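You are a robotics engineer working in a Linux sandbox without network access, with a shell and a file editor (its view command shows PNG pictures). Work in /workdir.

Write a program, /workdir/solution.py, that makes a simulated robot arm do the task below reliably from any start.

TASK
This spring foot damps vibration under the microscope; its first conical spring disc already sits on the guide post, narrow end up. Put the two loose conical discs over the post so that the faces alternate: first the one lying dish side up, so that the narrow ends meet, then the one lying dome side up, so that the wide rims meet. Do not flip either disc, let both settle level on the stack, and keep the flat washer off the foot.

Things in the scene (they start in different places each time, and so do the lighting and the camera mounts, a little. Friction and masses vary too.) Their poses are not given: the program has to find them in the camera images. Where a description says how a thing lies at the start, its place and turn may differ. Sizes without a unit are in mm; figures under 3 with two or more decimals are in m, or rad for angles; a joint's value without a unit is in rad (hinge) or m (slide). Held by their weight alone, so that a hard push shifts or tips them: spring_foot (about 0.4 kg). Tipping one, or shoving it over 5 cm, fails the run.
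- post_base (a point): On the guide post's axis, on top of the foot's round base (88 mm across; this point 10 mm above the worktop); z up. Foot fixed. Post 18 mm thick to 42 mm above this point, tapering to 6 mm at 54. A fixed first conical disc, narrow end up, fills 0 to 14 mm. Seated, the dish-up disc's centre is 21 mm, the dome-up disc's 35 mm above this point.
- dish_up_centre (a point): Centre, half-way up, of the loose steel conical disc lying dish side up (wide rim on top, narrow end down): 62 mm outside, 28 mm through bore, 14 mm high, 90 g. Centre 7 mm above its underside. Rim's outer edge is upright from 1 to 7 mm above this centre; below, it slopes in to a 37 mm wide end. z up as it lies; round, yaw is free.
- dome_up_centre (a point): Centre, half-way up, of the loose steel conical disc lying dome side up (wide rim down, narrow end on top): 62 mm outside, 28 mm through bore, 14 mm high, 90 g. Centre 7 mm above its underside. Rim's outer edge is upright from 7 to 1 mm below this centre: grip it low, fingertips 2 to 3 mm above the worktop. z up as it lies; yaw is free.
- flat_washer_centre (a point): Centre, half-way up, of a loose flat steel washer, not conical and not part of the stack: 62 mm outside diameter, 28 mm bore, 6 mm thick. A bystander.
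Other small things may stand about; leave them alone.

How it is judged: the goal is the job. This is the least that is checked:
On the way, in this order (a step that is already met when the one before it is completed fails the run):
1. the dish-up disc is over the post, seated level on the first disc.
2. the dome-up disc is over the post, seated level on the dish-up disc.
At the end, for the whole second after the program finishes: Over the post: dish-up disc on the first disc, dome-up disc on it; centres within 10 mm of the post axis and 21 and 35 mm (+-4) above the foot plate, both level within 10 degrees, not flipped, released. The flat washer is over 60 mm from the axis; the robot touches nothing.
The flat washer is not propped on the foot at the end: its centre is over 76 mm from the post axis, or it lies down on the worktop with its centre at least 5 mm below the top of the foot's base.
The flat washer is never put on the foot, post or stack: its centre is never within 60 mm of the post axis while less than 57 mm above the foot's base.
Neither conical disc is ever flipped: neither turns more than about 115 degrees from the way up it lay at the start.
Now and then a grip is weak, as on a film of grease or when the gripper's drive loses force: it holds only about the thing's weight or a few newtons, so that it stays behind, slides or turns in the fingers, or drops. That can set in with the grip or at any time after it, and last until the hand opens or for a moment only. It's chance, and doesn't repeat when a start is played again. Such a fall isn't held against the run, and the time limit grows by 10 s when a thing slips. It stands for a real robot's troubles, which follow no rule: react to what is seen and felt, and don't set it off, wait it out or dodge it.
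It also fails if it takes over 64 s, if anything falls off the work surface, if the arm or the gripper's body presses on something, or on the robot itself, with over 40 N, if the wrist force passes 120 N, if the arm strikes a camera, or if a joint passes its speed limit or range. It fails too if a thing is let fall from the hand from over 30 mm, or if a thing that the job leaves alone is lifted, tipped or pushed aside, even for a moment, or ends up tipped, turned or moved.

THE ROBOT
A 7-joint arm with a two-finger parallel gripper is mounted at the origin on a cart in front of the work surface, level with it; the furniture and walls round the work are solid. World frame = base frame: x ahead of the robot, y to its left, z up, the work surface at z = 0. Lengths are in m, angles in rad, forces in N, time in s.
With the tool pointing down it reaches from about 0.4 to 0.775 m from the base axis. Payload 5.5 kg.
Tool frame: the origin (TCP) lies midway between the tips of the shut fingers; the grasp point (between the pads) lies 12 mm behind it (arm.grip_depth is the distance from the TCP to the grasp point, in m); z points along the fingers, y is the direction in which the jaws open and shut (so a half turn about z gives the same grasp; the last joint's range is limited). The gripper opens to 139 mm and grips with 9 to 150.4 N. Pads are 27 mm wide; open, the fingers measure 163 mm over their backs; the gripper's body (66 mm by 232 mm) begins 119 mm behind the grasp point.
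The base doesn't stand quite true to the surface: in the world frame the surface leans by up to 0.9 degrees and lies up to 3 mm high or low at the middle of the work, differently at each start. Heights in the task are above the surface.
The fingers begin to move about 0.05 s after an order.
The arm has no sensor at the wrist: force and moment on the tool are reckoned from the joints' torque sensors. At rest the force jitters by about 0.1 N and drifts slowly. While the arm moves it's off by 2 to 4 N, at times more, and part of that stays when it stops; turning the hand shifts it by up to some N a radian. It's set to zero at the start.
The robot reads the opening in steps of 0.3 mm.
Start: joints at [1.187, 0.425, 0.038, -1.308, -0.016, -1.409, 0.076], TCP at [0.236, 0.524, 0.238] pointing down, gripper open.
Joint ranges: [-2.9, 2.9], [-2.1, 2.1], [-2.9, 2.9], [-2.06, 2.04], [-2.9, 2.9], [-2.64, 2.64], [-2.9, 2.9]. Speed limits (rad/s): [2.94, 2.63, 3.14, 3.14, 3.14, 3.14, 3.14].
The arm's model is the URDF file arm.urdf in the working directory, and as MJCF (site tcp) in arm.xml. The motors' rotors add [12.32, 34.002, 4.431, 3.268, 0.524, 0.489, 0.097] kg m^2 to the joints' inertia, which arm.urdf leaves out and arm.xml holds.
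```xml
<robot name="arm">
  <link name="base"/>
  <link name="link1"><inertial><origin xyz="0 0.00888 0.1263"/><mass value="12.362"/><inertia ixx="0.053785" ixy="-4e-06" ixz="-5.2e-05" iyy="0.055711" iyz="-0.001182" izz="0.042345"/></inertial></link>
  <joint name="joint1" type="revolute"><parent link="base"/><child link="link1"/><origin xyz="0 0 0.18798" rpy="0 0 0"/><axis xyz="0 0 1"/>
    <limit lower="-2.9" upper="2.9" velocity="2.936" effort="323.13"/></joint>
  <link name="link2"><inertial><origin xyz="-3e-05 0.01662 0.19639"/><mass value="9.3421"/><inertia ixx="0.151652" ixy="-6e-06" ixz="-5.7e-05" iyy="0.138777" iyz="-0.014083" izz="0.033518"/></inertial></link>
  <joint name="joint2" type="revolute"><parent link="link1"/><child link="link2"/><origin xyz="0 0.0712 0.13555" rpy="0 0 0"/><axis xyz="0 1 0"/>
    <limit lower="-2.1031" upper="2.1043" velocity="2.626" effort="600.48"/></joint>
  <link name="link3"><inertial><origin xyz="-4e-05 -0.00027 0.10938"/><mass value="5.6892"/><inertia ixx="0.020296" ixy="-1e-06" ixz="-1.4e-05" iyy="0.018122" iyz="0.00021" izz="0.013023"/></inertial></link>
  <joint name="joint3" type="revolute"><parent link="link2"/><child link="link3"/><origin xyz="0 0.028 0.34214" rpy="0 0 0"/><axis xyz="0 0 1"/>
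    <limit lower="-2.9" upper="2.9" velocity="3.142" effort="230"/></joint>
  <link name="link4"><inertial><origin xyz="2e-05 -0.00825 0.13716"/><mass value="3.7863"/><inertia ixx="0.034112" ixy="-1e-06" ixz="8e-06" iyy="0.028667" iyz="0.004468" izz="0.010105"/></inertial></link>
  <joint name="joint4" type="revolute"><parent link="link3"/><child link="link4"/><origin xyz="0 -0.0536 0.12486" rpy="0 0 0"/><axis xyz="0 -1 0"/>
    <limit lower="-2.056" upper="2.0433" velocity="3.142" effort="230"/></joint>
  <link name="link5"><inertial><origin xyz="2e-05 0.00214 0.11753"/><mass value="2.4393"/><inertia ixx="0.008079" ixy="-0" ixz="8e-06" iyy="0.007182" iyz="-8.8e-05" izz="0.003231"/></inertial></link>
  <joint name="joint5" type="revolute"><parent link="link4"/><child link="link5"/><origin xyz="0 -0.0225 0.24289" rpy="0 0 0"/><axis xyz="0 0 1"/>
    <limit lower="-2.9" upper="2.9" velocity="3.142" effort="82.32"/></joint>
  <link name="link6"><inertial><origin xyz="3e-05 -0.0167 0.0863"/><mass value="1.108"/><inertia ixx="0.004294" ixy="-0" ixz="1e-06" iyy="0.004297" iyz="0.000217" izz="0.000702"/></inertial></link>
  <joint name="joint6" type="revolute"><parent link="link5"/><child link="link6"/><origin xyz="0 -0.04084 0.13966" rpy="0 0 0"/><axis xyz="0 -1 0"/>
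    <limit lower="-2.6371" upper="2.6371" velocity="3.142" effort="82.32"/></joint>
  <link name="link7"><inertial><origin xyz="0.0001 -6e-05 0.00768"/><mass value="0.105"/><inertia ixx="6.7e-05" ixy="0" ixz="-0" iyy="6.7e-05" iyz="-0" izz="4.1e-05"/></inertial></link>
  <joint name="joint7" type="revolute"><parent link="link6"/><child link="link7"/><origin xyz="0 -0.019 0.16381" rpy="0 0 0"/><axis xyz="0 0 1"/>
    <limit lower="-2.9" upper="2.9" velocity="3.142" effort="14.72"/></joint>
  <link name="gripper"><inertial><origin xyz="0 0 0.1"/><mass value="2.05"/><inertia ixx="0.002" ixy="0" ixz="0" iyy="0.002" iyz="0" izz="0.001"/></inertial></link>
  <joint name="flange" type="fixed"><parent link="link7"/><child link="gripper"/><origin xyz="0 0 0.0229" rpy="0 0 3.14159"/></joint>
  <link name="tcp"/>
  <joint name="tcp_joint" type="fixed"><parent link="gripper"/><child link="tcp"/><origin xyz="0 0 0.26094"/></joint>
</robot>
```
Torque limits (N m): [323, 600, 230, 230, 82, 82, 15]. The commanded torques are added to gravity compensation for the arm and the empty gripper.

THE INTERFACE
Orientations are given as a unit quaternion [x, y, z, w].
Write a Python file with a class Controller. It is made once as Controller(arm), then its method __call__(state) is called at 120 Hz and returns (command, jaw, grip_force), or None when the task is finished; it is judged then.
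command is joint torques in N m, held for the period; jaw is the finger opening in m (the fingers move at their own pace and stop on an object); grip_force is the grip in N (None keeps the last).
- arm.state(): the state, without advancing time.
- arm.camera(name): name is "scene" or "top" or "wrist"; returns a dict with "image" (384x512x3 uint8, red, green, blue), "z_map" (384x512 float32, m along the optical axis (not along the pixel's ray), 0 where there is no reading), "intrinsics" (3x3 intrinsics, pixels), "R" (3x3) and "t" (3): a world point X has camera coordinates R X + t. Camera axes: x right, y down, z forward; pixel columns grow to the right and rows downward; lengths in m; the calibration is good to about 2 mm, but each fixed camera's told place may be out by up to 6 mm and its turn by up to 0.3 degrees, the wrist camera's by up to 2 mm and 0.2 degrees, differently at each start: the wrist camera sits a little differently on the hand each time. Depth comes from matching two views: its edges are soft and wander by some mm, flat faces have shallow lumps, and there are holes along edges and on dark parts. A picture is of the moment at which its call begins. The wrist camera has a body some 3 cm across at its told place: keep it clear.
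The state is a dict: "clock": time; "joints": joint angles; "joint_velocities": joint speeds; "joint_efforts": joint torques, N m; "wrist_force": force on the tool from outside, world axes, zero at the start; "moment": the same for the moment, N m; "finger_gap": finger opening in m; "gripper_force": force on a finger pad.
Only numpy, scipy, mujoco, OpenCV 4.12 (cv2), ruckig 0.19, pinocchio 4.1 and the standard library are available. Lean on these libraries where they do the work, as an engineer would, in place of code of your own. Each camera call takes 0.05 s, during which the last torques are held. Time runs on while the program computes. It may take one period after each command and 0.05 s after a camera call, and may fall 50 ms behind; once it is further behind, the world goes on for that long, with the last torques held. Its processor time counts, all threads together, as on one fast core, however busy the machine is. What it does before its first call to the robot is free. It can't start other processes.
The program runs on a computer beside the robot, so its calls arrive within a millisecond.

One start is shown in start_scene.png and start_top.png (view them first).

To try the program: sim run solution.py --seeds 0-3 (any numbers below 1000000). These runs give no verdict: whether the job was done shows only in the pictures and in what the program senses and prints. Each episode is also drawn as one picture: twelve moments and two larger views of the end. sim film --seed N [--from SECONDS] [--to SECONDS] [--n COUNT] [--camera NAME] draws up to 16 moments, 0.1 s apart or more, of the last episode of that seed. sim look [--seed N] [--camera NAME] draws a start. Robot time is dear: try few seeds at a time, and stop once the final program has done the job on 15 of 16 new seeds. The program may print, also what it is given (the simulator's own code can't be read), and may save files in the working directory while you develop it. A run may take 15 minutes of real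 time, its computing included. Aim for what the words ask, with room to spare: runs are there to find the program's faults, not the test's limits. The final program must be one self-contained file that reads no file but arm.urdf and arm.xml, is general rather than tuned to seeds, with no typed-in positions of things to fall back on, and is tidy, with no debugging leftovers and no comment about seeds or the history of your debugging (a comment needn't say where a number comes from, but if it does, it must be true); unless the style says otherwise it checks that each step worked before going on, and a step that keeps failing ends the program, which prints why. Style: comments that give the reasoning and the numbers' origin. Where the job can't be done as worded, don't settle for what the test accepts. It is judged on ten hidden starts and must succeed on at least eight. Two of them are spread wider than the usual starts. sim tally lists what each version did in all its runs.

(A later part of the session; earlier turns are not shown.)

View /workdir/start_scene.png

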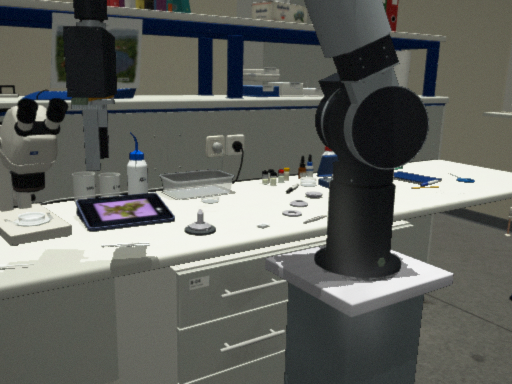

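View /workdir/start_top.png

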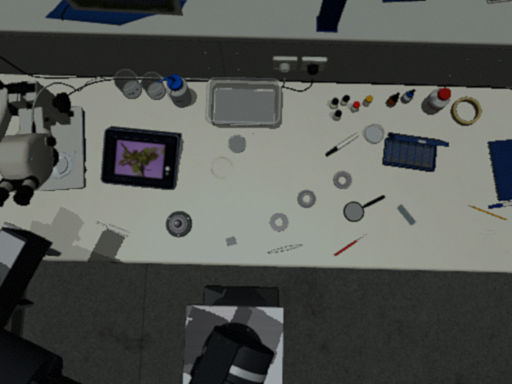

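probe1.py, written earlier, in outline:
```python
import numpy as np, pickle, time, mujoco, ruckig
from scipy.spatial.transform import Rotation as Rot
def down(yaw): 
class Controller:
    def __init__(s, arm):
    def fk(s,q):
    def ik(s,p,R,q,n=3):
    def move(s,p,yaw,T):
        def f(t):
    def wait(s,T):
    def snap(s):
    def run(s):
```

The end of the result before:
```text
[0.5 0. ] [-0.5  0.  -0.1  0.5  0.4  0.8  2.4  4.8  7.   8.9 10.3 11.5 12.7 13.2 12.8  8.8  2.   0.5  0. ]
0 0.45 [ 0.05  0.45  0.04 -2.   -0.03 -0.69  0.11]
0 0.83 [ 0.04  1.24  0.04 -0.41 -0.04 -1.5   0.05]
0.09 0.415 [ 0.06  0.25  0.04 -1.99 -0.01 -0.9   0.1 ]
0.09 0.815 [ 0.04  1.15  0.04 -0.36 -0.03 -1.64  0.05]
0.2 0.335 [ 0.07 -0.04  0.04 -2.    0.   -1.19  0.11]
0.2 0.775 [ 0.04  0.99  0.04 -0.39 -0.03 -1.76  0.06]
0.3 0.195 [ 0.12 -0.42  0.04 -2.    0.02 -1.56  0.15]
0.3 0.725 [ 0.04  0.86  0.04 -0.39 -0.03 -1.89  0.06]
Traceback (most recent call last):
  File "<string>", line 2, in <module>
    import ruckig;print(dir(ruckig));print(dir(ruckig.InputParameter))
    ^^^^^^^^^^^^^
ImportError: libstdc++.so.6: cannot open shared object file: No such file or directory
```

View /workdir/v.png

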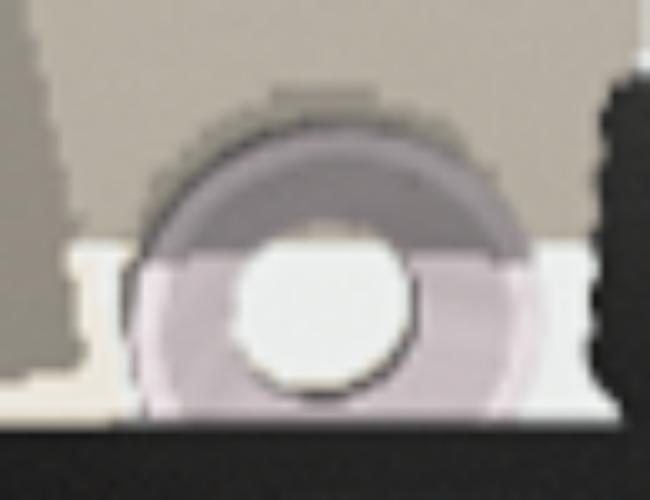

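```bash
cd /workdir; cat > v4.py <<'E'
from probe1 import *
C=Controller(None);np.set_printoptions(precision=2,suppress=True)
for zz in(0,.09):
  for q3 in np.arange(-1.2,1.3,.3):
    q=np.array([0,.425,0,-1.3,0,-1.4,0]);r=.57
    for a in np.linspace(0,q3,20): q[2]=a;q=C.ik(np.array([r,0,zz]),down(0),q,10)
    for _ in range(400):
        q2=C.ik(np.array([r,0,zz]),down(0),q,10)
        if q2[3]<-2.04 or q2[3]>-.35 or abs(q2[5])>2.6:break
        q=q2;r-=.002
    print(zz,round(r,3),q)
print(dir(ruckig));print(dir(ruckig.InputParameter))
E
python3 v4.py; for s in 10 11 12 13 14 15 16 17 18 19 20 21; do sim look --seed $s --camera top >/dev/null; done; python3 -c "
import cv2,numpy as np
im=[cv2.resize(cv2.imread(f'pics/look_{i}.png')[70:280,130:400],None,fx=1.8,fy=1.8,interpolation=cv2.INTER_CUBIC) for i in range(10,22)]
cv2.imwrite('v.png',np.vstack([np.hstack(im[i:i+4]) for i in (0,4,8)]))"
```

View /workdir/v.png

```text
0 0.316 [ 0.83  0.97 -1.2  -2.04  1.12 -1.02 -0.96]
0 0.334 [ 0.74  0.71 -0.9  -2.04  0.8  -0.79 -0.65]
0 0.364 [ 0.56  0.56 -0.6  -2.04  0.49 -0.69 -0.36]
0 0.398 [ 0.33  0.47 -0.3  -2.04  0.22 -0.66 -0.12]
0 0.434 [ 0.08  0.43  0.   -2.04 -0.   -0.67  0.08]
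0 0.468 [-0.16  0.43  0.3  -2.04 -0.19 -0.7   0.26]
0 0.5 [-0.39  0.45  0.6  -2.04 -0.37 -0.76  0.44]
0 0.528 [-0.6   0.51  0.9  -2.04 -0.54 -0.85  0.61]
0 0.55 [-0.78  0.63  1.2  -2.04 -0.72 -0.98  0.79]
0.09 0.288 [ 1.03  0.6  -1.2  -2.04  0.68 -0.98 -0.53]
0.09 0.312 [ 0.88  0.39 -0.9  -2.04  0.39 -0.89 -0.24]
0.09 0.338 [ 0.63  0.29 -0.6  -2.04  0.21 -0.87 -0.08]
0.09 0.366 [ 0.36  0.24 -0.3  -2.04  0.09 -0.88  0.01]
0.09 0.396 [ 0.09  0.22  0.   -2.04 -0.   -0.89  0.09]
0.09 0.428 [-0.17  0.21  0.3  -2.04 -0.08 -0.9   0.18]
0.09 0.456 [-0.41  0.23  0.6  -2.04 -0.16 -0.92  0.27]
0.09 0.484 [-0.64  0.26  0.9  -2.04 -0.25 -0.95  0.39]
0.09 0.508 [-0.84  0.34  1.2  -2.04 -0.37 -1.01  0.55]
['Bound', 'BrakeProfile', 'Continuous', 'ControlInterface', 'Discrete', 'DurationDiscretization', 'Error', 'ErrorExecutionTimeCalculation', 'ErrorInvalidInput', 'ErrorPositionalLimits', 'ErrorSynchronizationCalculation', 'Finished', 'InputParameter', 'No', 'OutputParameter', 'Phase', 'Position', 'Profile', 'Result', 'Ruckig', 'RuckigError', 'Synchronization', 'Time', 'TimeIfNecessary', 'Trajectory', 'Velocity', 'Working', '__doc__', '__file__', '__loader__', '__name__', '__package__', '__spec__', '__version__']
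['__class__', '__delattr__', '__dir__', '__doc__', '__eq__', '__format__', '__ge__', '__getattribute__', '__getstate__', '__gt__', '__hash__', '__init__', '__init_subclass__', '__le__', '__lt__', '__module__', '__ne__', '__new__', '__reduce__', '__reduce_ex__', '__repr__', '__setattr__', '__sizeof__', '__str__', '__subclasshook__', 'control_interface', 'current_acceleration', 'current_position', 'current_velocity', 'degrees_of_freedom', 'duration_discretization', 'enabled', 'intermediate_positions', 'interrupt_calculation_duration', 'max_acceleration', 'max_jerk', 'max_position', 'max_velocity', 'min_acceleration', 'min_position', 'min_velocity', 'minimum_duration', 'per_dof_control_interface', 'per_dof_synchronization', 'per_section_max_acceleration', 'per_section_max_jerk', 'per_section_max_position', 'per_section_max_velocity', 'per_section_min_acceleration', 'per_section_min_position', 'per_section_min_velocity', 'per_section_minimum_duration', 'synchronization', 'target_acceleration', 'target_position', 'target_velocity', 'validate']
[ WARN:0@0.128] global loadsave.cpp:275 findDecoder imread_('pics/look_19.png'): can't open/read file: check file path/integrity
Traceback (most recent call last):
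  File "<string>", line 3, in <module>
    im=[cv2.resize(cv2.imread(f'pics/look_{i}.png')[70:280,130:400],None,fx=1.8,fy=1.8,interpolation=cv2.INTER_CUBIC) for i in range(10,22)]
                   ~~~~~~~~~~~~~~~~~~~~~~~~~~~~~~~~^^^^^^^^^^^^^^^^
TypeError: 'NoneType' object is not subscriptable
```

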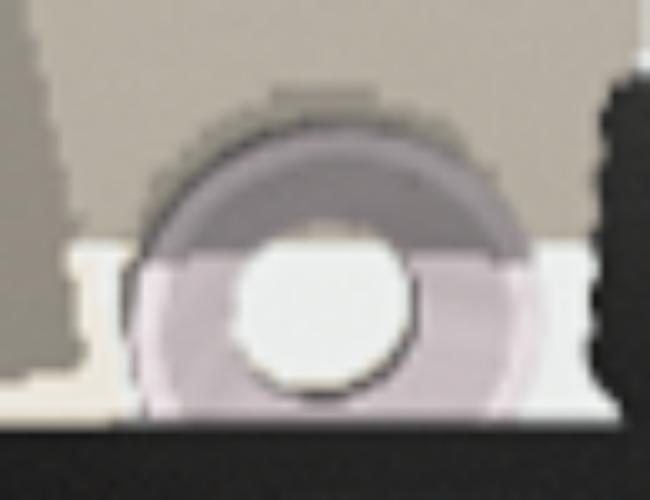

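```bash
cd /workdir; ls pics; sim look --seed 19 --camera top; python3 -c "
import cv2,numpy as np
im=[cv2.resize(cv2.imread(f'pics/look_{i}.png')[70:280,130:400],None,fx=2,fy=2,interpolation=cv2.INTER_CUBIC) for i in range(10,19)]
cv2.imwrite('v.png',np.vstack([np.hstack(im[i:i+3]) for i in (0,3,6)]))"
```

View /workdir/v.png

```text
film_5_4.png
film_5_5.png
film_5_6.png
look_1.png
look_10.png
look_11.png
look_12.png
look_13.png
look_14.png
look_15.png
look_16.png
look_17.png
look_18.png
look_2.png
look_3.png
look_4.png
look_5.png
look_6.png
look_7.png
look_8.png
look_9.png
picture: /workdir/pics/look_19.png
```

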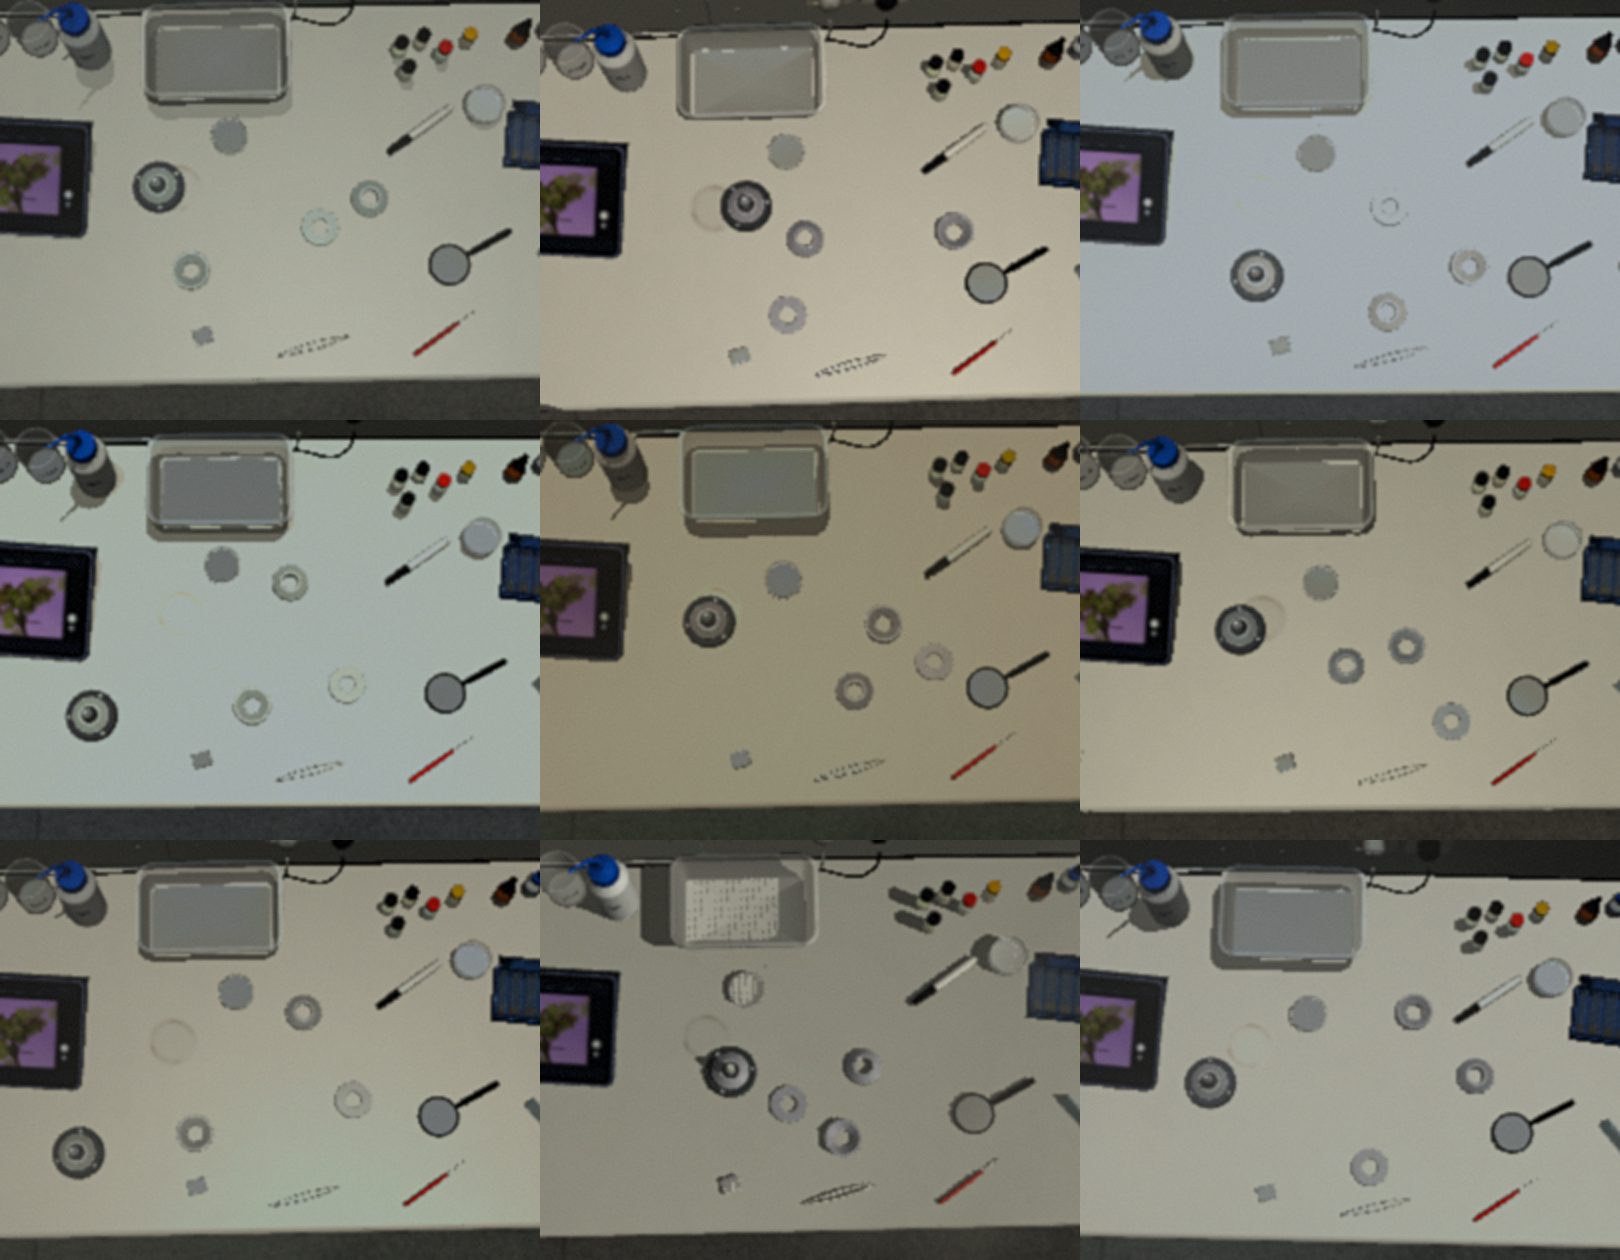

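```bash
cd /workdir; cat > solution.py <<'E'
"""Stack two conical spring discs on the spring foot's post: dish-up first, then dome-up.

Everything is found in the wrist camera's depth picture. The fixed cameras' depth has lumps
as high as a disc, and in some light the steel has the colour of the worktop. The foot and
the discs are solids of revolution, so each is located by fitting its cross-section to the
points seen. The held disc and the post are measured by that one camera with the hand at one
yaw, so the camera's mounting error drops out of their alignment.

The job is a generator, stepped once per control period. Units are m, rad, N and s; "height"
is above the worktop, and a thing's "origin" is on its axis, in the plane of its underside.
"""
from collections import namedtuple

import cv2
import mujoco
import numpy as np
import ruckig
from scipy import ndimage, optimize
from scipy.spatial.transform import Rotation

cv2.setNumThreads(1)
MM = 1e-3
DT = 1 / 120
UP = np.array([0.0, 0.0, 1.0])

# Sizes from the task.
DISC_RADIUS, DISC_HEIGHT = 31 * MM, 14 * MM
BASE_HEIGHT = 10 * MM
POST_TOP = BASE_HEIGHT + 54 * MM
FULL_OPEN = 139 * MM
PAD_HALF_WIDTH = 13.5 * MM
FINGER_THICKNESS = (163 * MM - FULL_OPEN) / 2
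JOINT_SPEED_LIMITS = np.array([2.94, 2.63, 3.14, 3.14, 3.14, 3.14, 3.14])

# Fingertips this far above a disc's underside, as the task asks for the dome-up disc.
# The dish-up disc's upright rim (8 to 14 mm) is then well inside the pads too.
TIP_HEIGHT = 2.5 * MM
# 8 mm spare on each side: twice what the camera's mounting error and the fit add up to.
GRIP_OPEN = 2 * DISC_RADIUS + 16 * MM
GRIP_FORCE = 40.0  # some 45 times a disc's weight
GAP_TOLERANCE = 3 * MM  # fingers further than this from 62 mm apart are not on a disc's rim
# A dish-up disc can slide until it hangs 14 mm below the fingertips; 6 mm more clears the post.
TRAVEL_HEIGHT = POST_TOP + DISC_HEIGHT + 6 * MM

# Speeds. The servo is stiff (tens of N per mm), so contact is only sought at a creep.
TRAVEL_SPEED, CARRY_SPEED, DESCENT_SPEED, THREAD_SPEED, CREEP_SPEED = 0.5, 0.3, 0.1, 0.05, 0.01
# Rises in upward force that count as contact. The force reading is up to 4 N off in motion.
TOUCH_FORCE, BUMP_FORCE = 5.0, 10.0

ATTEMPTS = 4  # per disc
# TCP places from which the wrist camera covers the reach: all of it from the first, then
# its corners more closely.
SURVEY_POINTS = [(0.52, 0.0, 0.30), (0.42, -0.17, 0.20), (0.62, -0.17, 0.20),
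                 (0.62, 0.17, 0.20), (0.42, 0.17, 0.20)]


class GiveUp(Exception):
    """The job cannot be carried on."""


class Retry(Exception):
    """This attempt at a disc failed; look again and start it afresh."""


def unit(vector):
    return vector / np.linalg.norm(vector)


def lean_to(normal):
    """Rotation vector of the shortest turn from the world's z axis to `normal`."""
    axis = np.cross(UP, normal)
    return axis / np.sinc(np.arccos(np.clip(normal[2], -1, 1)) / np.pi)


def angle_between(a, b):
    return np.arccos(np.clip(a @ b, -1, 1))


def hand_rotation(yaw, lean):
    """Tool axes for a hand pointing down at `yaw`, then leant by the rotation vector `lean`."""
    c, s = np.cos(yaw), np.sin(yaw)
    return Rotation.from_rotvec(lean).as_matrix() @ np.array([[c, s, 0], [s, -c, 0], [0, 0, -1]])


def bearing(point):
    """The yaw at which the jaws open across the arm and the camera is on the far side."""
    return np.arctan2(point[1], point[0])


# ---------------------------------------------------------------------------- perception

class Shape:
    """A solid of revolution, given by its cross-section (radius, height) in mm."""

    STEP, LOW = 0.5, -20.0  # pitch and lowest height of the distance table, mm

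    def __init__(self, name, outline, face, seat=0.0):
        self.name = name
        self.face = np.array(face) * MM  # band of radii, clear of soft edges, that judges a fit
        self.radius = max(r for r, _ in outline) * MM
        self.top = max(z for _, z in outline) * MM
        self.seat = seat  # height of its underside when it is on the stack
        # The walls are carried on downwards, since depth smears each edge towards the ground.
        polygon = np.float32([(outline[0][0], -50), *outline, (outline[-1][0], -50)])
        self.table = MM * np.array([[-cv2.pointPolygonTest(polygon, (r, z), True)
                                     for z in np.arange(self.LOW, 80, self.STEP)]
                                    for r in np.arange(0, 60, self.STEP)])

    def distance(self, r, z):
        """Signed distance from the surface."""
        index = [r / MM / self.STEP, (z / MM - self.LOW) / self.STEP]
        return ndimage.map_coordinates(self.table, index, order=1, mode="nearest")


# The outlines are the task's sizes. The dish's hollow is taken as parallel to its outer cone,
# which is what the depth pictures show. On the stack each disc adds its height to the base's.
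DOME_OUTLINE = [(14, 14), (18.5, 14), (31, 6)]
DISH = Shape("dish-up disc", [(14, 6), (26.5, 14), (31, 14)], (17, 28), BASE_HEIGHT + DISC_HEIGHT)
DOME = Shape("dome-up disc", DOME_OUTLINE, (17, 28), BASE_HEIGHT + 2 * DISC_HEIGHT)
FOOT = Shape("spring foot", [(-3, 64), (3, 64), (9, 52), (9, 10), (14, 10),
                             *[(r, z + 10) for r, z in DOME_OUTLINE], (31, 10), (44, 10)], (34, 39))

# `score` is the share of the points on the shape's face that lie on the fitted surface.
Fit = namedtuple("Fit", "origin normal score")
# The wrong cone, or the flat washer, meets a disc's 0.64 slope over under half of its face.
GOOD_SCORE = 0.65


def cylindrical(points, origin, normal):
    offset = points - origin
    z = offset @ normal
    return np.linalg.norm(offset - np.outer(z, normal), axis=1), z


def fit_plane(points, tolerances):
    """Coefficients of z = a x + b y + c, dropping outliers at ever tighter tolerances."""
    design = np.c_[points[:, :2], np.ones(len(points))]
    keep = np.ones(len(points), bool)
    for tolerance in tolerances:
        plane = np.linalg.lstsq(design[keep], points[keep, 2], rcond=None)[0]
        keep = np.abs(design @ plane - points[:, 2]) < tolerance
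    return plane


def plane_normal(plane):
    return unit(np.array([-plane[0], -plane[1], 1.0]))


class View:
    """One wrist picture as world points, without the hand, and the worktop's plane in it."""

    def __init__(self, shot, tcp, rotation, gap):
        depth, k = shot["z_map"], shot["intrinsics"]
        v, u = np.indices(depth.shape)
        rays = np.dstack([(u - k[0, 2]) / k[0, 0], (v - k[1, 2]) / k[1, 1], np.ones(depth.shape)])
        world = ((rays * depth[..., None]).reshape(-1, 3) - shot["t"]) @ shot["R"]
        x, y, z = ((world - tcp) @ rotation).T
        # Boxes a little larger than the fingers and the gripper's body, then widened in the
        # picture to take in the points that soft edges leave hanging round them.
        fingers = (abs(x) < 18 * MM) & (abs(y) > gap / 2) & (abs(y) < gap / 2 + 30 * MM) & (z < 3 * MM)
        body = (abs(x) < 50 * MM) & (abs(y) < 130 * MM) & (z < -40 * MM)
        hand = (fingers | body).reshape(depth.shape) & (depth > 0)
        hand = cv2.dilate(hand.astype(np.uint8), np.ones((11, 11), np.uint8))
        self.points = world[((depth > 0) & (hand == 0)).ravel()]
        # The surface's lean and offset keep it within 15 mm of z = 0.
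        ground = self.points[abs(self.points[:, 2]) < 15 * MM][::10]
        if len(ground) < 200:
            raise GiveUp("the wrist camera does not see the worktop")
        self.plane = fit_plane(ground, np.array([5, 3, 2, 1.5, 1.5]) * MM)
        self.normal = plane_normal(self.plane)
        self.heights = self.height(self.points)

    def height(self, points):
        return points[..., 2] - points[..., :2] @ self.plane[:2] - self.plane[2]

    def ground(self, xy):
        """The point of the worktop at `xy`."""
        return np.array([xy[0], xy[1], xy[:2] @ self.plane[:2] + self.plane[2]])

    def _raised_near(self, xy, radius, floor):
        raised = self.points[self.heights > floor]
        return raised[np.linalg.norm(raised[:, :2] - xy[:2], axis=1) < radius]

    def fit_disc(self, shape, xy, floor=2.5 * MM):
        """Pose of a disc near `xy`, lying at any height and tilt, from points above `floor`."""
        points = self._raised_near(xy, 50 * MM, floor)
        ring = points[abs(np.linalg.norm(points[:, :2] - xy[:2], axis=1) - 22 * MM) < 6 * MM]
        if len(ring) < 50:
            return None
        # Either cone's face is about 11 mm above the underside on average.
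        plane = fit_plane(ring, np.array([10, 8, 8]) * MM)
        start = np.r_[xy[:2], xy[:2] @ plane[:2] + plane[2]] - 11 * MM * plane_normal(plane)
        return self._fit(shape, points, np.r_[start, plane[:2]], lambda p: (p[:3], plane_normal(p[3:])))

    def fit_foot(self, xy):
        """Pose of the foot near `xy`, standing on the worktop, whatever is stacked on it."""
        points = self._raised_near(xy, 60 * MM, 2.5 * MM)
        fit = self._fit(FOOT, points, xy[:2], lambda p: (self.ground(p), self.normal))
        if fit is None:
            return None
        r, z = cylindrical(points, fit.origin, fit.normal)
        has_post = np.any((r < 10 * MM) & (z > POST_TOP / 2)) and not np.any(z[r < 30 * MM] > POST_TOP + 20 * MM)
        return fit if has_post else None

    @staticmethod
    def _fit(shape, points, parameters, pose):
        """Robust least squares, choosing the points anew as the pose improves.

        Returns None unless the shape is clearly there.
        """
        for scale in (3 * MM, 1 * MM):
            r, z = cylindrical(points, *pose(parameters))
            chosen = points[(r < shape.radius + 5 * MM) & (z > 0) & (z < shape.top + 6 * MM)]
            if len(chosen) < 100:
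                return None
            chosen = chosen[::1 + len(chosen) // 1500]
            parameters = optimize.least_squares(
                lambda p: shape.distance(*cylindrical(chosen, *pose(p))) / scale, parameters,
                loss="cauchy", x_scale="jac", ftol=1e-3, max_nfev=15).x
        origin, normal = pose(parameters)
        r, z = cylindrical(points, origin, normal)
        face = (r > shape.face[0]) & (r < shape.face[1]) & (z > 0)
        agree = face & (abs(shape.distance(r, z)) < 1.5 * MM)  # twice the depth noise
        score = agree.sum() / max(face.sum(), 1)
        # The face must be seen over more than half its circle (the hand hides part of a held disc).
        offset = points[agree] - origin
        sectors = np.histogram(np.arctan2(offset[:, 1], offset[:, 0]), 12, (-np.pi, np.pi))[0]
        return Fit(origin, normal, score) if score > GOOD_SCORE and (sectors > 3).sum() > 6 else None


class HeightMap:
    """Heights over the arm's reach, each cell as last seen: first guesses, and obstacles."""

    CELL = 2.5 * MM
    CORNER = np.array([0.25, -0.55])
    SIZE = (280, 440)

    def __init__(self):
        self.height = np.zeros(self.SIZE, np.float32)
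        self.in_view = np.zeros(self.SIZE, bool)
        self.xy = self.CORNER + (np.moveaxis(np.indices(self.SIZE), 0, -1) + 0.5) * self.CELL

    def update(self, view):
        on_top = view.heights > -10 * MM
        cells = np.floor((view.points[on_top, :2] - self.CORNER) / self.CELL).astype(int)
        inside = np.all((cells >= 0) & (cells < self.SIZE), axis=1)
        index = np.ravel_multi_index(cells[inside].T, self.SIZE)
        count, total = (cv2.GaussianBlur(np.bincount(index, w, self.height.size).reshape(self.SIZE), (3, 3), 0)
                        for w in (np.ones(len(index)), view.heights[on_top][inside]))
        self.in_view = count > 0.3
        self.height[self.in_view] = total[self.in_view] / count[self.in_view]

    def _round(self, radius):
        """Each cell's heights in eight directions at `radius`, opposite ones four apart."""
        angles = np.arange(8) * np.pi / 4
        steps = np.rint(radius / self.CELL * np.c_[np.cos(angles), np.sin(angles)]).astype(int)
        return np.array([np.roll(self.height, tuple(step), (0, 1)) for step in steps])

    def _peaks(self, score, threshold, count):
        """Places of the best maxima of `score` in the last picture, 30 mm or more apart."""
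        score = np.where(self.in_view, cv2.GaussianBlur(score, (5, 5), 0), -1).astype(np.float32)
        peak = (score > threshold) & (score >= cv2.dilate(score, np.ones((25, 25), np.uint8)))
        return self.xy[peak][np.argsort(-score[peak])][:count]

    def ring_guesses(self):
        """Hollows with a disc-sized ring all round. Averaging opposite sides cancels a tilt."""
        ring = self._round(22 * MM)
        rise = ((ring[:4] + ring[4:]) / 2).min(axis=0) - cv2.blur(self.height, (5, 5))
        return self._peaks(rise, 3 * MM, 6)

    def foot_guesses(self):
        """Places where the base and, inside it, the first disc (22 mm high there) show all round."""
        misfit = abs(self._round(37 * MM) - BASE_HEIGHT) + abs(self._round(21 * MM) - 22 * MM)
        return self._peaks(-misfit.mean(axis=0), -12 * MM, 3)

    def best_yaw(self, view, tcp, normal):
        """The yaw that keeps the hand clearest of its surroundings, and that clearance.

        The hand is at `tcp`, pointing against `normal`, with the jaws open round a disc.
        """
        near = np.linalg.norm(self.xy - tcp[:2], axis=-1) < 0.15
        xy = self.xy[near]
        points = np.c_[xy, xy @ view.plane[:2] + view.plane[2] + self.height[near]]
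        r, z = cylindrical(points, tcp, normal)
        # Whatever comes within 1 mm of the fingertips' level, but for the disc and its soft edge.
        points = points[(r > DISC_RADIUS + 6 * MM) & (z > -1 * MM)] - tcp
        enough = 15 * MM
        options = []
        for turn in np.radians(np.arange(-90, 91, 10)):
            yaw = bearing(tcp) + turn
            x, y, z = (points @ hand_rotation(yaw, lean_to(normal))).T
            to_finger = np.hypot(np.maximum(abs(x) - PAD_HALF_WIDTH, 0),
                                 np.maximum(abs(y) - GRIP_OPEN / 2 - FINGER_THICKNESS, 0))
            # The body is 66 by 232 mm and begins 130 mm behind the fingertips.
            to_body = np.hypot(np.maximum(abs(x) - 33 * MM, 0), np.maximum(abs(y) - 116 * MM, 0))
            clearance = np.where(z < -120 * MM, to_body, to_finger).min(initial=enough)
            options.append((clearance - 2 * MM * abs(turn), yaw, clearance))
        return max(options)[1:]


# -------------------------------------------------------------------------------- motion

class Servo:
    """Straight hand moves, timed by Ruckig and tracked by computed torque.

    A pose is (x, y, z, yaw, lean about x, lean about y, joint 3). Joint 3 fixes the arm's
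    redundancy; the other six joints follow from the hand's pose.
    """

    FREE_JOINTS = [0, 1, 3, 4, 5, 6]
    BANDWIDTH = 32.0  # rad/s, far below the 120 Hz control rate
    # Speed of each pose component per m/s of hand speed.
    PACE = np.array([1, 1, 1, 3, 2, 2, 2])

    def __init__(self, joints):
        self.model = mujoco.MjModel.from_xml_path("arm.xml")
        self.model.opt.gravity[:] = 0  # the robot adds gravity compensation itself
        self.model.opt.disableflags |= mujoco.mjtDisableBit.mjDSBL_CONSTRAINT
        self.data = mujoco.MjData(self.model)
        tcp, rotation = self.forward(joints)
        self.pose = np.r_[tcp, bearing(rotation[:, 0]), lean_to(-rotation[:, 2])[:2], joints[2]]
        self.reference = [self.inverse(self.pose, joints)] * 3  # last, present and next period
        self.integral = np.zeros(7)

    def forward(self, joints):
        self.data.qpos[:] = joints
        mujoco.mj_kinematics(self.model, self.data)
        return self.data.site_xpos[0].copy(), self.data.site_xmat[0].reshape(3, 3).copy()

    def inverse(self, pose, guess, steps=3):
        """Newton's method from a nearby guess."""
        joints = guess.copy()
        joints[2] = pose[6]
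        wanted = hand_rotation(pose[3], [pose[4], pose[5], 0])
        jacobian = np.zeros((6, 7))
        for _ in range(steps):
            tcp, rotation = self.forward(joints)
            mujoco.mj_comPos(self.model, self.data)
            mujoco.mj_jacSite(self.model, self.data, jacobian[:3], jacobian[3:], 0)
            error = np.r_[pose[:3] - tcp, Rotation.from_matrix(wanted @ rotation.T).as_rotvec()]
            joints[self.FREE_JOINTS] += np.linalg.solve(jacobian[:, self.FREE_JOINTS], error)
        return joints

    def _safe_rate(self, start, change):
        """Checks a path against the joints' ranges; returns the share of it per second
        that keeps every joint under 60% of its speed limit."""
        samples = 12
        path = [self.reference[-1]]
        for share in np.arange(1, samples + 1) / samples:
            path.append(self.inverse(start + share * change, path[-1]))
        path = np.array(path)
        low, high = self.model.jnt_range.T
        # Joint 4 near zero is the stretched arm's singularity.
        if np.any(path < low + 0.02) or np.any(path > high - 0.02) or np.any(path[:, 3] > -0.25):
            raise GiveUp(f"the hand cannot reach {np.round((start + change)[:3], 3)}")
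        return 0.6 / max((abs(np.diff(path, axis=0)) * samples / JOINT_SPEED_LIMITS).max(), 1e-6)

    def travel(self, tcp, yaw, lean, speed, must_stop):
        """Moves to a pose, braking early once `must_stop()`; returns whether it had to."""
        # With joint 3 at zero, joint 4's limit ends the reach at 0.43 m; at -0.7 it is 0.36 m.
        swivel = np.interp(np.hypot(*tcp[:2]), [0.38, 0.60], [-0.7, 0.0])
        start = self.pose
        change = np.r_[tcp, yaw, lean[:2], swivel] - start
        length = max(np.linalg.norm(change[:3]), np.max(abs(change) / self.PACE), 1e-6)
        planner, plan, out = ruckig.Ruckig(1, DT), ruckig.InputParameter(1), ruckig.OutputParameter(1)
        plan.current_position, plan.target_position = [0.0], [length]
        plan.max_velocity = [min(speed, length * self._safe_rate(start, change))]
        plan.max_acceleration, plan.max_jerk = [1.5], [15.0]
        stopped, result = False, ruckig.Result.Working
        while result == ruckig.Result.Working:
            if not stopped and must_stop():
                stopped = True
                plan.control_interface = ruckig.ControlInterface.Velocity
                plan.max_acceleration, plan.max_jerk = [3.0], [200.0]
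            result = planner.update(plan, out)
            out.pass_to_input(plan)
            self.pose = start + change * out.new_position[0] / length
            yield
        return stopped

    def torque(self, state):
        self.reference = self.reference[1:] + [self.inverse(self.pose, self.reference[-1], 2)]
        before, now, after = self.reference
        velocity, acceleration = (after - before) / (2 * DT), (after - 2 * now + before) / DT ** 2
        error = now - state["joints"]
        w = self.BANDWIDTH
        # The integral takes up joint friction and the disc's weight.
        self.integral += w ** 3 / 5 * error * DT
        self.data.qpos[:] = state["joints"]
        self.data.qvel[:] = velocity
        self.data.qacc[:] = (acceleration + w ** 2 * error + self.integral
                             + 1.6 * w * (velocity - state["joint_velocities"]))
        mujoco.mj_inverse(self.model, self.data)
        return self.data.qfrc_inverse.copy()


# ----------------------------------------------------------------------------------- job

class Controller:
    def __init__(self, arm):
        self.arm = arm
        self.map = HeightMap()
        self.state = arm.state()
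        self.servo = Servo(self.state["joints"])
        self.jaw = FULL_OPEN
        self.holding = None  # the shape between the fingers
        self.view = None  # the last picture taken with an empty hand
        self.last_seen = {}  # shape -> where to look for it
        self.clear_spot = {}  # shape -> (place, yaw) where it was first gripped on the worktop
        self.post = None  # Fit of the foot
        self.post_yaw = None  # the one yaw at which the post is both measured and served
        self.depth_bias = 0.0  # true height less the camera's, found by touching the worktop
        self.job = self.do_job()

    def __call__(self, state):
        self.state = state
        try:
            next(self.job)
        except StopIteration:
            return None
        return self.servo.torque(state), self.jaw, GRIP_FORCE

    # ---- elementary actions

    def hand(self):
        return self.servo.forward(self.state["joints"])

    def gap_error(self):
        return abs(self.state["finger_gap"] - 2 * DISC_RADIUS)

    def grip_lost(self):
        """Notices a disc gone from the fingers, and opens them before they shut on the post."""
        if self.holding and self.gap_error() > GAP_TOLERANCE:
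            self.last_seen[self.holding] = self.hand()[0]
            self.holding, self.jaw = None, GRIP_OPEN
            return True
        return False

    def wait(self, seconds):
        end = self.state["clock"] + seconds
        while self.state["clock"] < end:
            if self.grip_lost():
                raise Retry("it slipped from the fingers")
            yield

    def move(self, tcp, speed, yaw=None, normal=None, force=np.inf):
        """Moves the hand, by default without turning it. Stops when something pushes it up
        by `force`, and then returns True."""
        yaw = self.servo.pose[3] if yaw is None else yaw
        lean = self.servo.pose[4:6] if normal is None else lean_to(normal)
        held, limit = self.holding, self.state["wrist_force"][2] + force
        stopped = yield from self.servo.travel(
            tcp, yaw, lean, speed, lambda: self.grip_lost() or self.state["wrist_force"][2] > limit)
        if held and not self.holding:
            raise Retry("it slipped from the fingers")
        return stopped

    def rise(self):
        """Straight up from the worktop to travelling height."""
        tcp = self.servo.pose[:3]
        climb = TRAVEL_HEIGHT - self.view.height(tcp)
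        if climb > 1 * MM:
            yield from self.move(tcp + climb * self.view.normal, CARRY_SPEED)

    def set_down(self, tcp, speed, margin):
        """Lowers the hand to `margin` above `tcp`, then creeps until it feels contact, at most
        4 mm past `tcp`. Returns how far above `tcp` it ended, and whether it felt contact."""
        up = self.view.normal
        touched = yield from self.move(tcp + margin * up, speed, force=BUMP_FORCE)
        if not touched:
            yield from self.wait(0.05)
            touched = yield from self.move(tcp - 4 * MM * up, CREEP_SPEED, force=TOUCH_FORCE)
        reached = self.hand()[0]
        if touched:  # take the load off at once
            yield from self.move(reached + 0.3 * MM * up, DESCENT_SPEED)
        return (reached - tcp) @ up, touched

    def set_jaws(self, opening):
        self.jaw = opening
        end = self.state["clock"] + 1.5
        while abs(self.state["finger_gap"] - opening) > 2 * MM:
            if self.state["clock"] > end:
                raise GiveUp("the fingers do not open")
            yield

    def release(self):
        self.holding = None
        yield from self.set_jaws(GRIP_OPEN)
        yield from self.rise()

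    # ---- looking

    def picture(self):
        yield from self.wait(0.15)  # torques are frozen during a picture, so come to rest first
        view = View(self.arm.camera("wrist"), *self.hand(), self.state["finger_gap"])
        if not self.holding:
            self.view = view
            self.map.update(view)
        yield
        return view

    def look_at(self, xy, yaw):
        """A close picture from nearly straight above `xy`."""
        # The camera is 69 mm ahead of the TCP. Standing back 40 mm gets the thing clear of
        # the hand in the picture and still leaves near things within reach.
        back = 40 * MM * np.array([np.cos(yaw), np.sin(yaw)])
        self.jaw = FULL_OPEN
        yield from self.move(self.view.ground(xy[:2] - back) + TRAVEL_HEIGHT * UP, TRAVEL_SPEED,
                             yaw, self.view.normal)
        yield from self.picture()

    def detect(self, shape):
        """The best fit of the foot or of a loose disc in the last picture, or None."""
        fits = []
        for xy in self.map.foot_guesses() if shape is FOOT else self.map.ring_guesses():
            fit = self.view.fit_foot(xy) if shape is FOOT else self.view.fit_disc(shape, xy)
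            if fit and (shape is FOOT or not self.is_on_post(fit)):
                fits.append(fit)
            yield  # keep the servo running between fits
        return max(fits, key=lambda fit: fit.score, default=None)

    def is_on_post(self, disc):
        """Whether a fit is of a disc round the post (its bore allows 5 mm, 11 mm at the tip)."""
        foot = self.last_seen.get(FOOT)
        return foot is not None and np.linalg.norm((disc.origin - foot)[:2]) < 14 * MM

    def survey(self, shapes):
        """Looks over the worktop until all of `shapes` have been seen."""
        self.jaw = FULL_OPEN
        missing = list(shapes)
        for point in SURVEY_POINTS:
            yield from self.move(np.array(point), TRAVEL_SPEED, 0.0, UP)
            yield from self.picture()
            for shape in list(missing):
                fit = yield from self.detect(shape)
                if fit:
                    self.last_seen[shape] = fit.origin
                    missing.remove(shape)
            if not missing:
                return
        raise GiveUp("cannot find the " + " or the ".join(shape.name for shape in missing))

    def find_disc(self, shape):
        """A loose disc's pose, from a picture taken close above it."""
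        for _ in range(4):
            aim = self.last_seen[shape]
            yield from self.look_at(aim, bearing(aim))
            disc = yield from self.detect(shape)
            if disc is None:
                yield from self.survey([shape])
                continue
            self.last_seen[shape] = disc.origin
            if np.linalg.norm((disc.origin - aim)[:2]) < 25 * MM:
                return disc
        raise GiveUp(f"cannot get a close view of the {shape.name}")

    def inspect_foot(self, shape):
        """Measures the post afresh; returns the fit of `shape` if it tops the stack, or None."""
        for _ in range(2):
            yield from self.look_at(self.last_seen[FOOT], self.post_yaw)
            self.post = self.view.fit_foot(self.last_seen[FOOT])
            if self.post:
                self.last_seen[FOOT] = self.post.origin
                yield
                disc = self.view.fit_disc(shape, self.post.origin)
                # The fixed first disc is a dome too, but lies lower than any loose one can.
                loose = disc and self.view.height(disc.origin) > BASE_HEIGHT + DISC_HEIGHT / 2
                return disc if loose and self.is_on_post(disc) else None
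            yield from self.survey([FOOT])
        raise GiveUp("cannot get a close view of the spring foot")

    def is_seated(self, shape, disc):
        """Inside the task's 4 mm and 10 degrees, with room for the measurement's error."""
        return (abs(self.view.height(disc.origin) - shape.seat) < 2.5 * MM
                and angle_between(disc.normal, self.view.normal) < np.radians(6))

    def inspect_grip(self):
        """The held disc's origin and normal in the tool frame, or None if it is not seen."""
        view = yield from self.picture()
        tcp, rotation = self.hand()
        disc = view.fit_disc(self.holding, tcp, floor=view.height(tcp) - 25 * MM)
        yield
        return disc and ((disc.origin - tcp) @ rotation, disc.normal @ rotation)

    # ---- handling

    def pick(self, shape, disc):
        """Grips a disc across its rim, square to however it lies, and lifts it."""
        view = self.view
        flat = (abs(view.height(disc.origin)) < 2 * MM
                and angle_between(disc.normal, view.normal) < np.radians(4))
        origin, normal = (view.ground(disc.origin), view.normal) if flat else disc[:2]
        if angle_between(normal, view.normal) > np.radians(40):
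            raise GiveUp(f"the {shape.name} stands too steeply to be gripped")
        yaw, clearance = self.map.best_yaw(view, origin + TIP_HEIGHT * normal, normal)
        if clearance < 1 * MM:
            raise GiveUp(f"there is no room for the fingers round the {shape.name}")

        self.jaw = GRIP_OPEN
        above = origin + (TRAVEL_HEIGHT - view.height(origin)) / (normal @ view.normal) * normal
        yield from self.move(above, TRAVEL_SPEED, yaw, normal)
        yield from self.set_jaws(GRIP_OPEN)
        origin = origin + self.depth_bias * UP
        if flat:
            # The camera may be 2 mm out, as much as the margin on the dome's 6 mm rim,
            # so the fingertips feel for the worktop.
            height, touched = yield from self.set_down(origin, DESCENT_SPEED, 5 * MM)
            if not touched or height > 4 * MM:
                raise Retry("the fingertips did not meet the worktop where it was seen")
            self.depth_bias += height
            origin = origin + height * normal
            self.clear_spot.setdefault(shape, (origin, yaw))
        if (yield from self.move(origin + TIP_HEIGHT * normal, THREAD_SPEED, force=BUMP_FORCE)):
            raise Retry("the fingers met something on the way down")

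        self.jaw = 0.0
        yield from self.wait(0.35)  # the fingers' 0.05 s delay, 8 mm of travel, and the squeeze
        if self.gap_error() > GAP_TOLERANCE:
            raise Retry("the fingers did not shut on its rim")
        self.holding = shape
        yield from self.rise()

    def hold_level(self, point, yaw, grip):
        """The TCP and hand normal that put the held disc level with its origin at `point`."""
        offset, disc_normal = grip
        normal = self.view.normal
        tilt = angle_between(disc_normal, -UP)
        if tilt > np.radians(4):  # less is within the fit's error, and harmless
            # Lean the hand the other way, as far as the fingers' corners leave room for.
            seen = hand_rotation(yaw, np.zeros(3)) @ disc_normal
            lean = lean_to(normal) - lean_to(seen) * min(1, np.radians(30) / tilt)
            normal = Rotation.from_rotvec(lean).apply(UP)
        return point - hand_rotation(yaw, lean_to(normal)) @ offset, normal

    def hover(self, tcp, yaw, normal):
        """Carries the disc to above `tcp` without losing height."""
        above = tcp + (TRAVEL_HEIGHT - self.view.height(tcp)) * self.view.normal
        yield from self.move(above, CARRY_SPEED, yaw, normal)

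    def put_back(self, grip):
        """Sets the held disc down where it first lay, so that it can be gripped afresh."""
        spot, yaw = self.clear_spot.get(self.holding, (self.last_seen[self.holding], self.servo.pose[3]))
        self.last_seen[self.holding] = spot
        tcp, normal = self.hold_level(spot, yaw, grip) if grip else (spot, self.view.normal)
        yield from self.rise()
        yield from self.hover(tcp, yaw, normal)
        yield from self.set_down(tcp, THREAD_SPEED, DISC_RADIUS)  # it may hang on edge
        yield from self.release()

    def check_grip(self):
        """Returns the held disc's pose in the hand, or puts it back if it hangs badly."""
        grip = yield from self.inspect_grip()
        if grip is None or angle_between(grip[1], -UP) > np.radians(20):
            yield from self.put_back(grip)
            raise Retry("it does not sit properly in the fingers")
        return grip

    def place(self, shape):
        """Threads the held disc down the post until it rests on the stack, and lets go."""
        seat = self.post.origin + shape.seat * self.post.normal
        # Measured after the lift, and again over the post since it may shift on the way.
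        for _ in range(2):
            grip = yield from self.check_grip()
            tcp, normal = self.hold_level(seat, self.post_yaw, grip)
            yield from self.hover(tcp, self.post_yaw, normal)
        # Feeling nothing is no fault: in a weak grip the disc rides up in the fingers.
        height, _ = yield from self.set_down(tcp, THREAD_SPEED, 4 * MM)
        if height > 8 * MM:
            yield from self.put_back(grip)
            raise Retry("it would not go down the post")
        yield from self.release()

    def stack(self, shape):
        """Gets one disc seated, as confirmed by the camera."""
        on_post = None
        for _ in range(ATTEMPTS):
            try:
                yield from self.pick(shape, on_post or (yield from self.find_disc(shape)))
                yield from self.place(shape)
            except Retry as trouble:
                print(f"{self.state['clock']:.1f} s, {shape.name}: {trouble}")
                yield from self.release()
            # Even after a slip: the disc may have dropped over the post or knocked the foot.
            on_post = yield from self.inspect_foot(shape)
            if on_post and self.is_seated(shape, on_post):
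                print(f"{self.state['clock']:.1f} s, {shape.name}: seated")
                return
        raise GiveUp(f"the {shape.name} is not seated after {ATTEMPTS} attempts")

    def do_job(self):
        try:
            yield from self.survey([FOOT, DISH, DOME])
            lowest = self.last_seen[FOOT] + (DISH.seat + TIP_HEIGHT) * self.view.normal
            self.post_yaw, _ = self.map.best_yaw(self.view, lowest, self.view.normal)
            yield from self.inspect_foot(DISH)
            for shape in (DISH, DOME):
                yield from self.stack(shape)
        except GiveUp as reason:
            print(f"Stopping: {reason}")
E
cat > off1.py <<'E'
import pickle,glob,time,numpy as np
import solution as S
np.set_printoptions(precision=1,suppress=True,linewidth=200)
for f in sorted(glob.glob('p1_*.pkl')):
    print(f)
    for c,gap in zip(pickle.load(open(f,'rb'))['pics'],(.139,.139,.139,.08,0)):
        t=time.process_time();v=S.View(c,*c['tcp'],gap);m=S.HeightMap();m.update(v);t1=time.process_time()
        S.GOOD_SCORE=0
        out=[]
        for xy in m.foot_guesses():
            r=v.fit_foot(xy);out.append(('foot',xy*1e3,r and (r.origin*1e3,round(r.score,2))))
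        for xy in m.ring_guesses():
            for sh in(S.DISH,S.DOME):
                r=v.fit_disc(sh,xy);out.append((sh.name,xy*1e3,r and (r.origin[:2]*1e3,round(v.height(r.origin)*1e3,1),round(np.degrees(S.angle_between(r.normal,v.normal)),1),round(r.score,2))))
        print('  view %.3f %.3f'%(t1-t,time.process_time()-t1))
        for o in out:print('    ',*[str(x).replace('np.float64','').replace('array','') for x in o])
E
OMP_NUM_THREADS=1 python3 off1.py
```

```text
p1_216819126.pkl
  view 0.057 0.172
     foot [581.2 441.3] None
     dish-up disc [688.8 -76.3] (([687.5, -75.3]), (3.1), (3.4), (0.27))
     dome-up disc [688.8 -76.3] (([687. , -74.5]), (-0.3), (2.2), (0.92))
     dish-up disc [683.8 271.2] (([683.1, 271.1]), (34.0), (10.9), (0.46))
     dome-up disc [683.8 271.2] (([683.7, 270.6]), (36.2), (12.2), (0.32))
     dish-up disc [611.3 243.8] (([612.9, 241.2]), (19.4), (10.9), (0.47))
     dome-up disc [611.3 243.8] (([613. , 242.6]), (21.0), (12.8), (0.35))
  view 0.043 0.045
     dish-up disc [688.8 -73.8] (([687.6, -73.2]), (3.0), (1.0), (0.25))
     dome-up disc [688.8 -73.8] (([687.1, -73.3]), (-0.2), (0.2), (0.96))
  view 0.037 0.049
     dish-up disc [688.8 -76.3] (([688.3, -75.6]), (3.3), (6.4), (0.29))
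     dome-up disc [688.8 -76.3] (([687.5, -74. ]), (-0.2), (1.3), (0.93))
  view 0.037 0.043
     dish-up disc [731.2 271.2] (([717.3, 268.4]), (18.7), (52.8), (0.58))
     dome-up disc [731.2 271.2] (([713.5, 269.9]), (25.6), (52.1), (0.44))
  view 0.039 0.041
     dish-up disc [686.2 -73.8] (([688.3, -74. ]), (2.9), (3.7), (0.27))
     dome-up disc [686.2 -73.8] (([687.4, -73.2]), (-0.2), (0.5), (0.95))
p1_216819811.pkl
  view 0.036 0.147
     foot [496.2 106.2] (([495.2, 106. ,   0.7]), (0.79))
     foot [578.8 441.3] None
     dish-up disc [628.8 -91.3] (([630.5, -90.7]), (3.2), (2.6), (0.31))
     dome-up disc [628.8 -91.3] (([630.1, -89.9]), (-0.2), (2.3), (0.9))
     dish-up disc [478.8   1.2] (([475.1,   1.7]), (-0.1), (1.7), (0.92))
     dome-up disc [478.8   1.2] (([476.,   1.]), (4.0), (2.7), (0.36))
     dish-up disc [ 596.2 -241.3] (([ 596.8, -246.2]), (-3.6), (7.4), (0.55))
     dome-up disc [ 596.2 -241.3] (([ 596.7, -242.7]), (-4.4), (2.8), (0.49))
  view 0.041 0.076
     dish-up disc [628.8 -88.8] (([629.3, -88. ]), (3.5), (0.4), (0.29))
     dome-up disc [628.8 -88.8] (([629.5, -88. ]), (0.1), (0.7), (0.95))
     dish-up disc [ 596.2 -243.8] (([ 596.9, -244.2]), (-5.0), (3.1), (0.52))
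     dome-up disc [ 596.2 -243.8] (([ 597.1, -243.4]), (-3.6), (1.3), (0.51))
  view 0.037 0.049
     dish-up disc [631.3 -91.3] (([629.6, -90.9]), (3.8), (5.4), (0.27))
     dome-up disc [631.3 -91.3] (([630. , -89.7]), (-0.1), (1.8), (0.94))
  view 0.039 0.063
     foot [501.2 106.2] (([496.5, 104.9,   0.9]), (0.9))
     dish-up disc [728.8 258.7] (([713.5, 260.5]), (20.5), (58.9), (0.59))
     dome-up disc [728.8 258.7] None
  view 0.040 0.084
     dish-up disc [631.3 -88.8] (([630.7, -88.5]), (2.5), (0.6), (0.27))
     dome-up disc [631.3 -88.8] (([630.1, -87.8]), (-0.3), (0.9), (0.96))
     dish-up disc [ 596.2 -243.8] (([ 596.6, -243.8]), (-4.9), (2.8), (0.5))
     dome-up disc [ 596.2 -243.8] (([ 597.2, -243.2]), (-3.2), (1.4), (0.48))
p1_216820523.pkl
  view 0.044 0.127
     foot [618.8 131.2] (([618.5, 131.5,   1.8]), (0.85))
     foot [581.2 436.2] None
     dish-up disc [ 513.7 -173.8] (([ 513.8, -173.2]), (3.1), (4.9), (0.32))
     dome-up disc [ 513.7 -173.8] (([ 514.5, -172.1]), (-0.1), (2.4), (0.88))
     dish-up disc [581.2 -81.3] (([580.1, -80.8]), (-4.9), (1.9), (0.52))
     dome-up disc [581.2 -81.3] (([579.7, -80.2]), (-3.5), (2.1), (0.49))
  view 0.038 0.086
     foot [618.8 133.7] (([619. , 131.8,   1.5]), (0.86))
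     dish-up disc [578.8 -78.8] (([579.4, -78.8]), (-5.1), (0.8), (0.48))
     dome-up disc [578.8 -78.8] (([580. , -79.3]), (-3.6), (0.5), (0.5))
     dish-up disc [ 513.7 -171.2] (([ 512.7, -172.3]), (4.0), (8.2), (0.3))
     dome-up disc [ 513.7 -171.2] (([ 515.9, -171.6]), (-0.2), (1.5), (0.94))
  view 0.041 0.058
     foot [618.8 131.2] (([618.8, 131.8,   1.7]), (0.89))
     dish-up disc [578.8 -78.8] (([578.2, -80. ]), (-5.4), (2.7), (0.53))
     dome-up disc [578.8 -78.8] (([579., -79.]), (-3.6), (1.8), (0.5))
  view 0.037 0.064
     foot [618.8 131.2] (([619.6, 132.4,   1.8]), (0.88))
     dish-up disc [726.3 243.8] (([713.2, 247.2]), (20.9), (54.1), (0.59))
     dome-up disc [726.3 243.8] None
  view 0.038 0.088
     foot [618.8 133.7] (([619. , 132.1,   1.5]), (0.88))
     dish-up disc [578.8 -78.8] (([578.3, -79.3]), (-5.5), (2.7), (0.53))
     dome-up disc [578.8 -78.8] (([579.6, -79.2]), (-3.8), (1.1), (0.5))
     dish-up disc [ 513.7 -171.2] None
     dome-up disc [ 513.7 -171.2] (([ 514.8, -172. ]), (-0.5), (2.3), (0.95))
```

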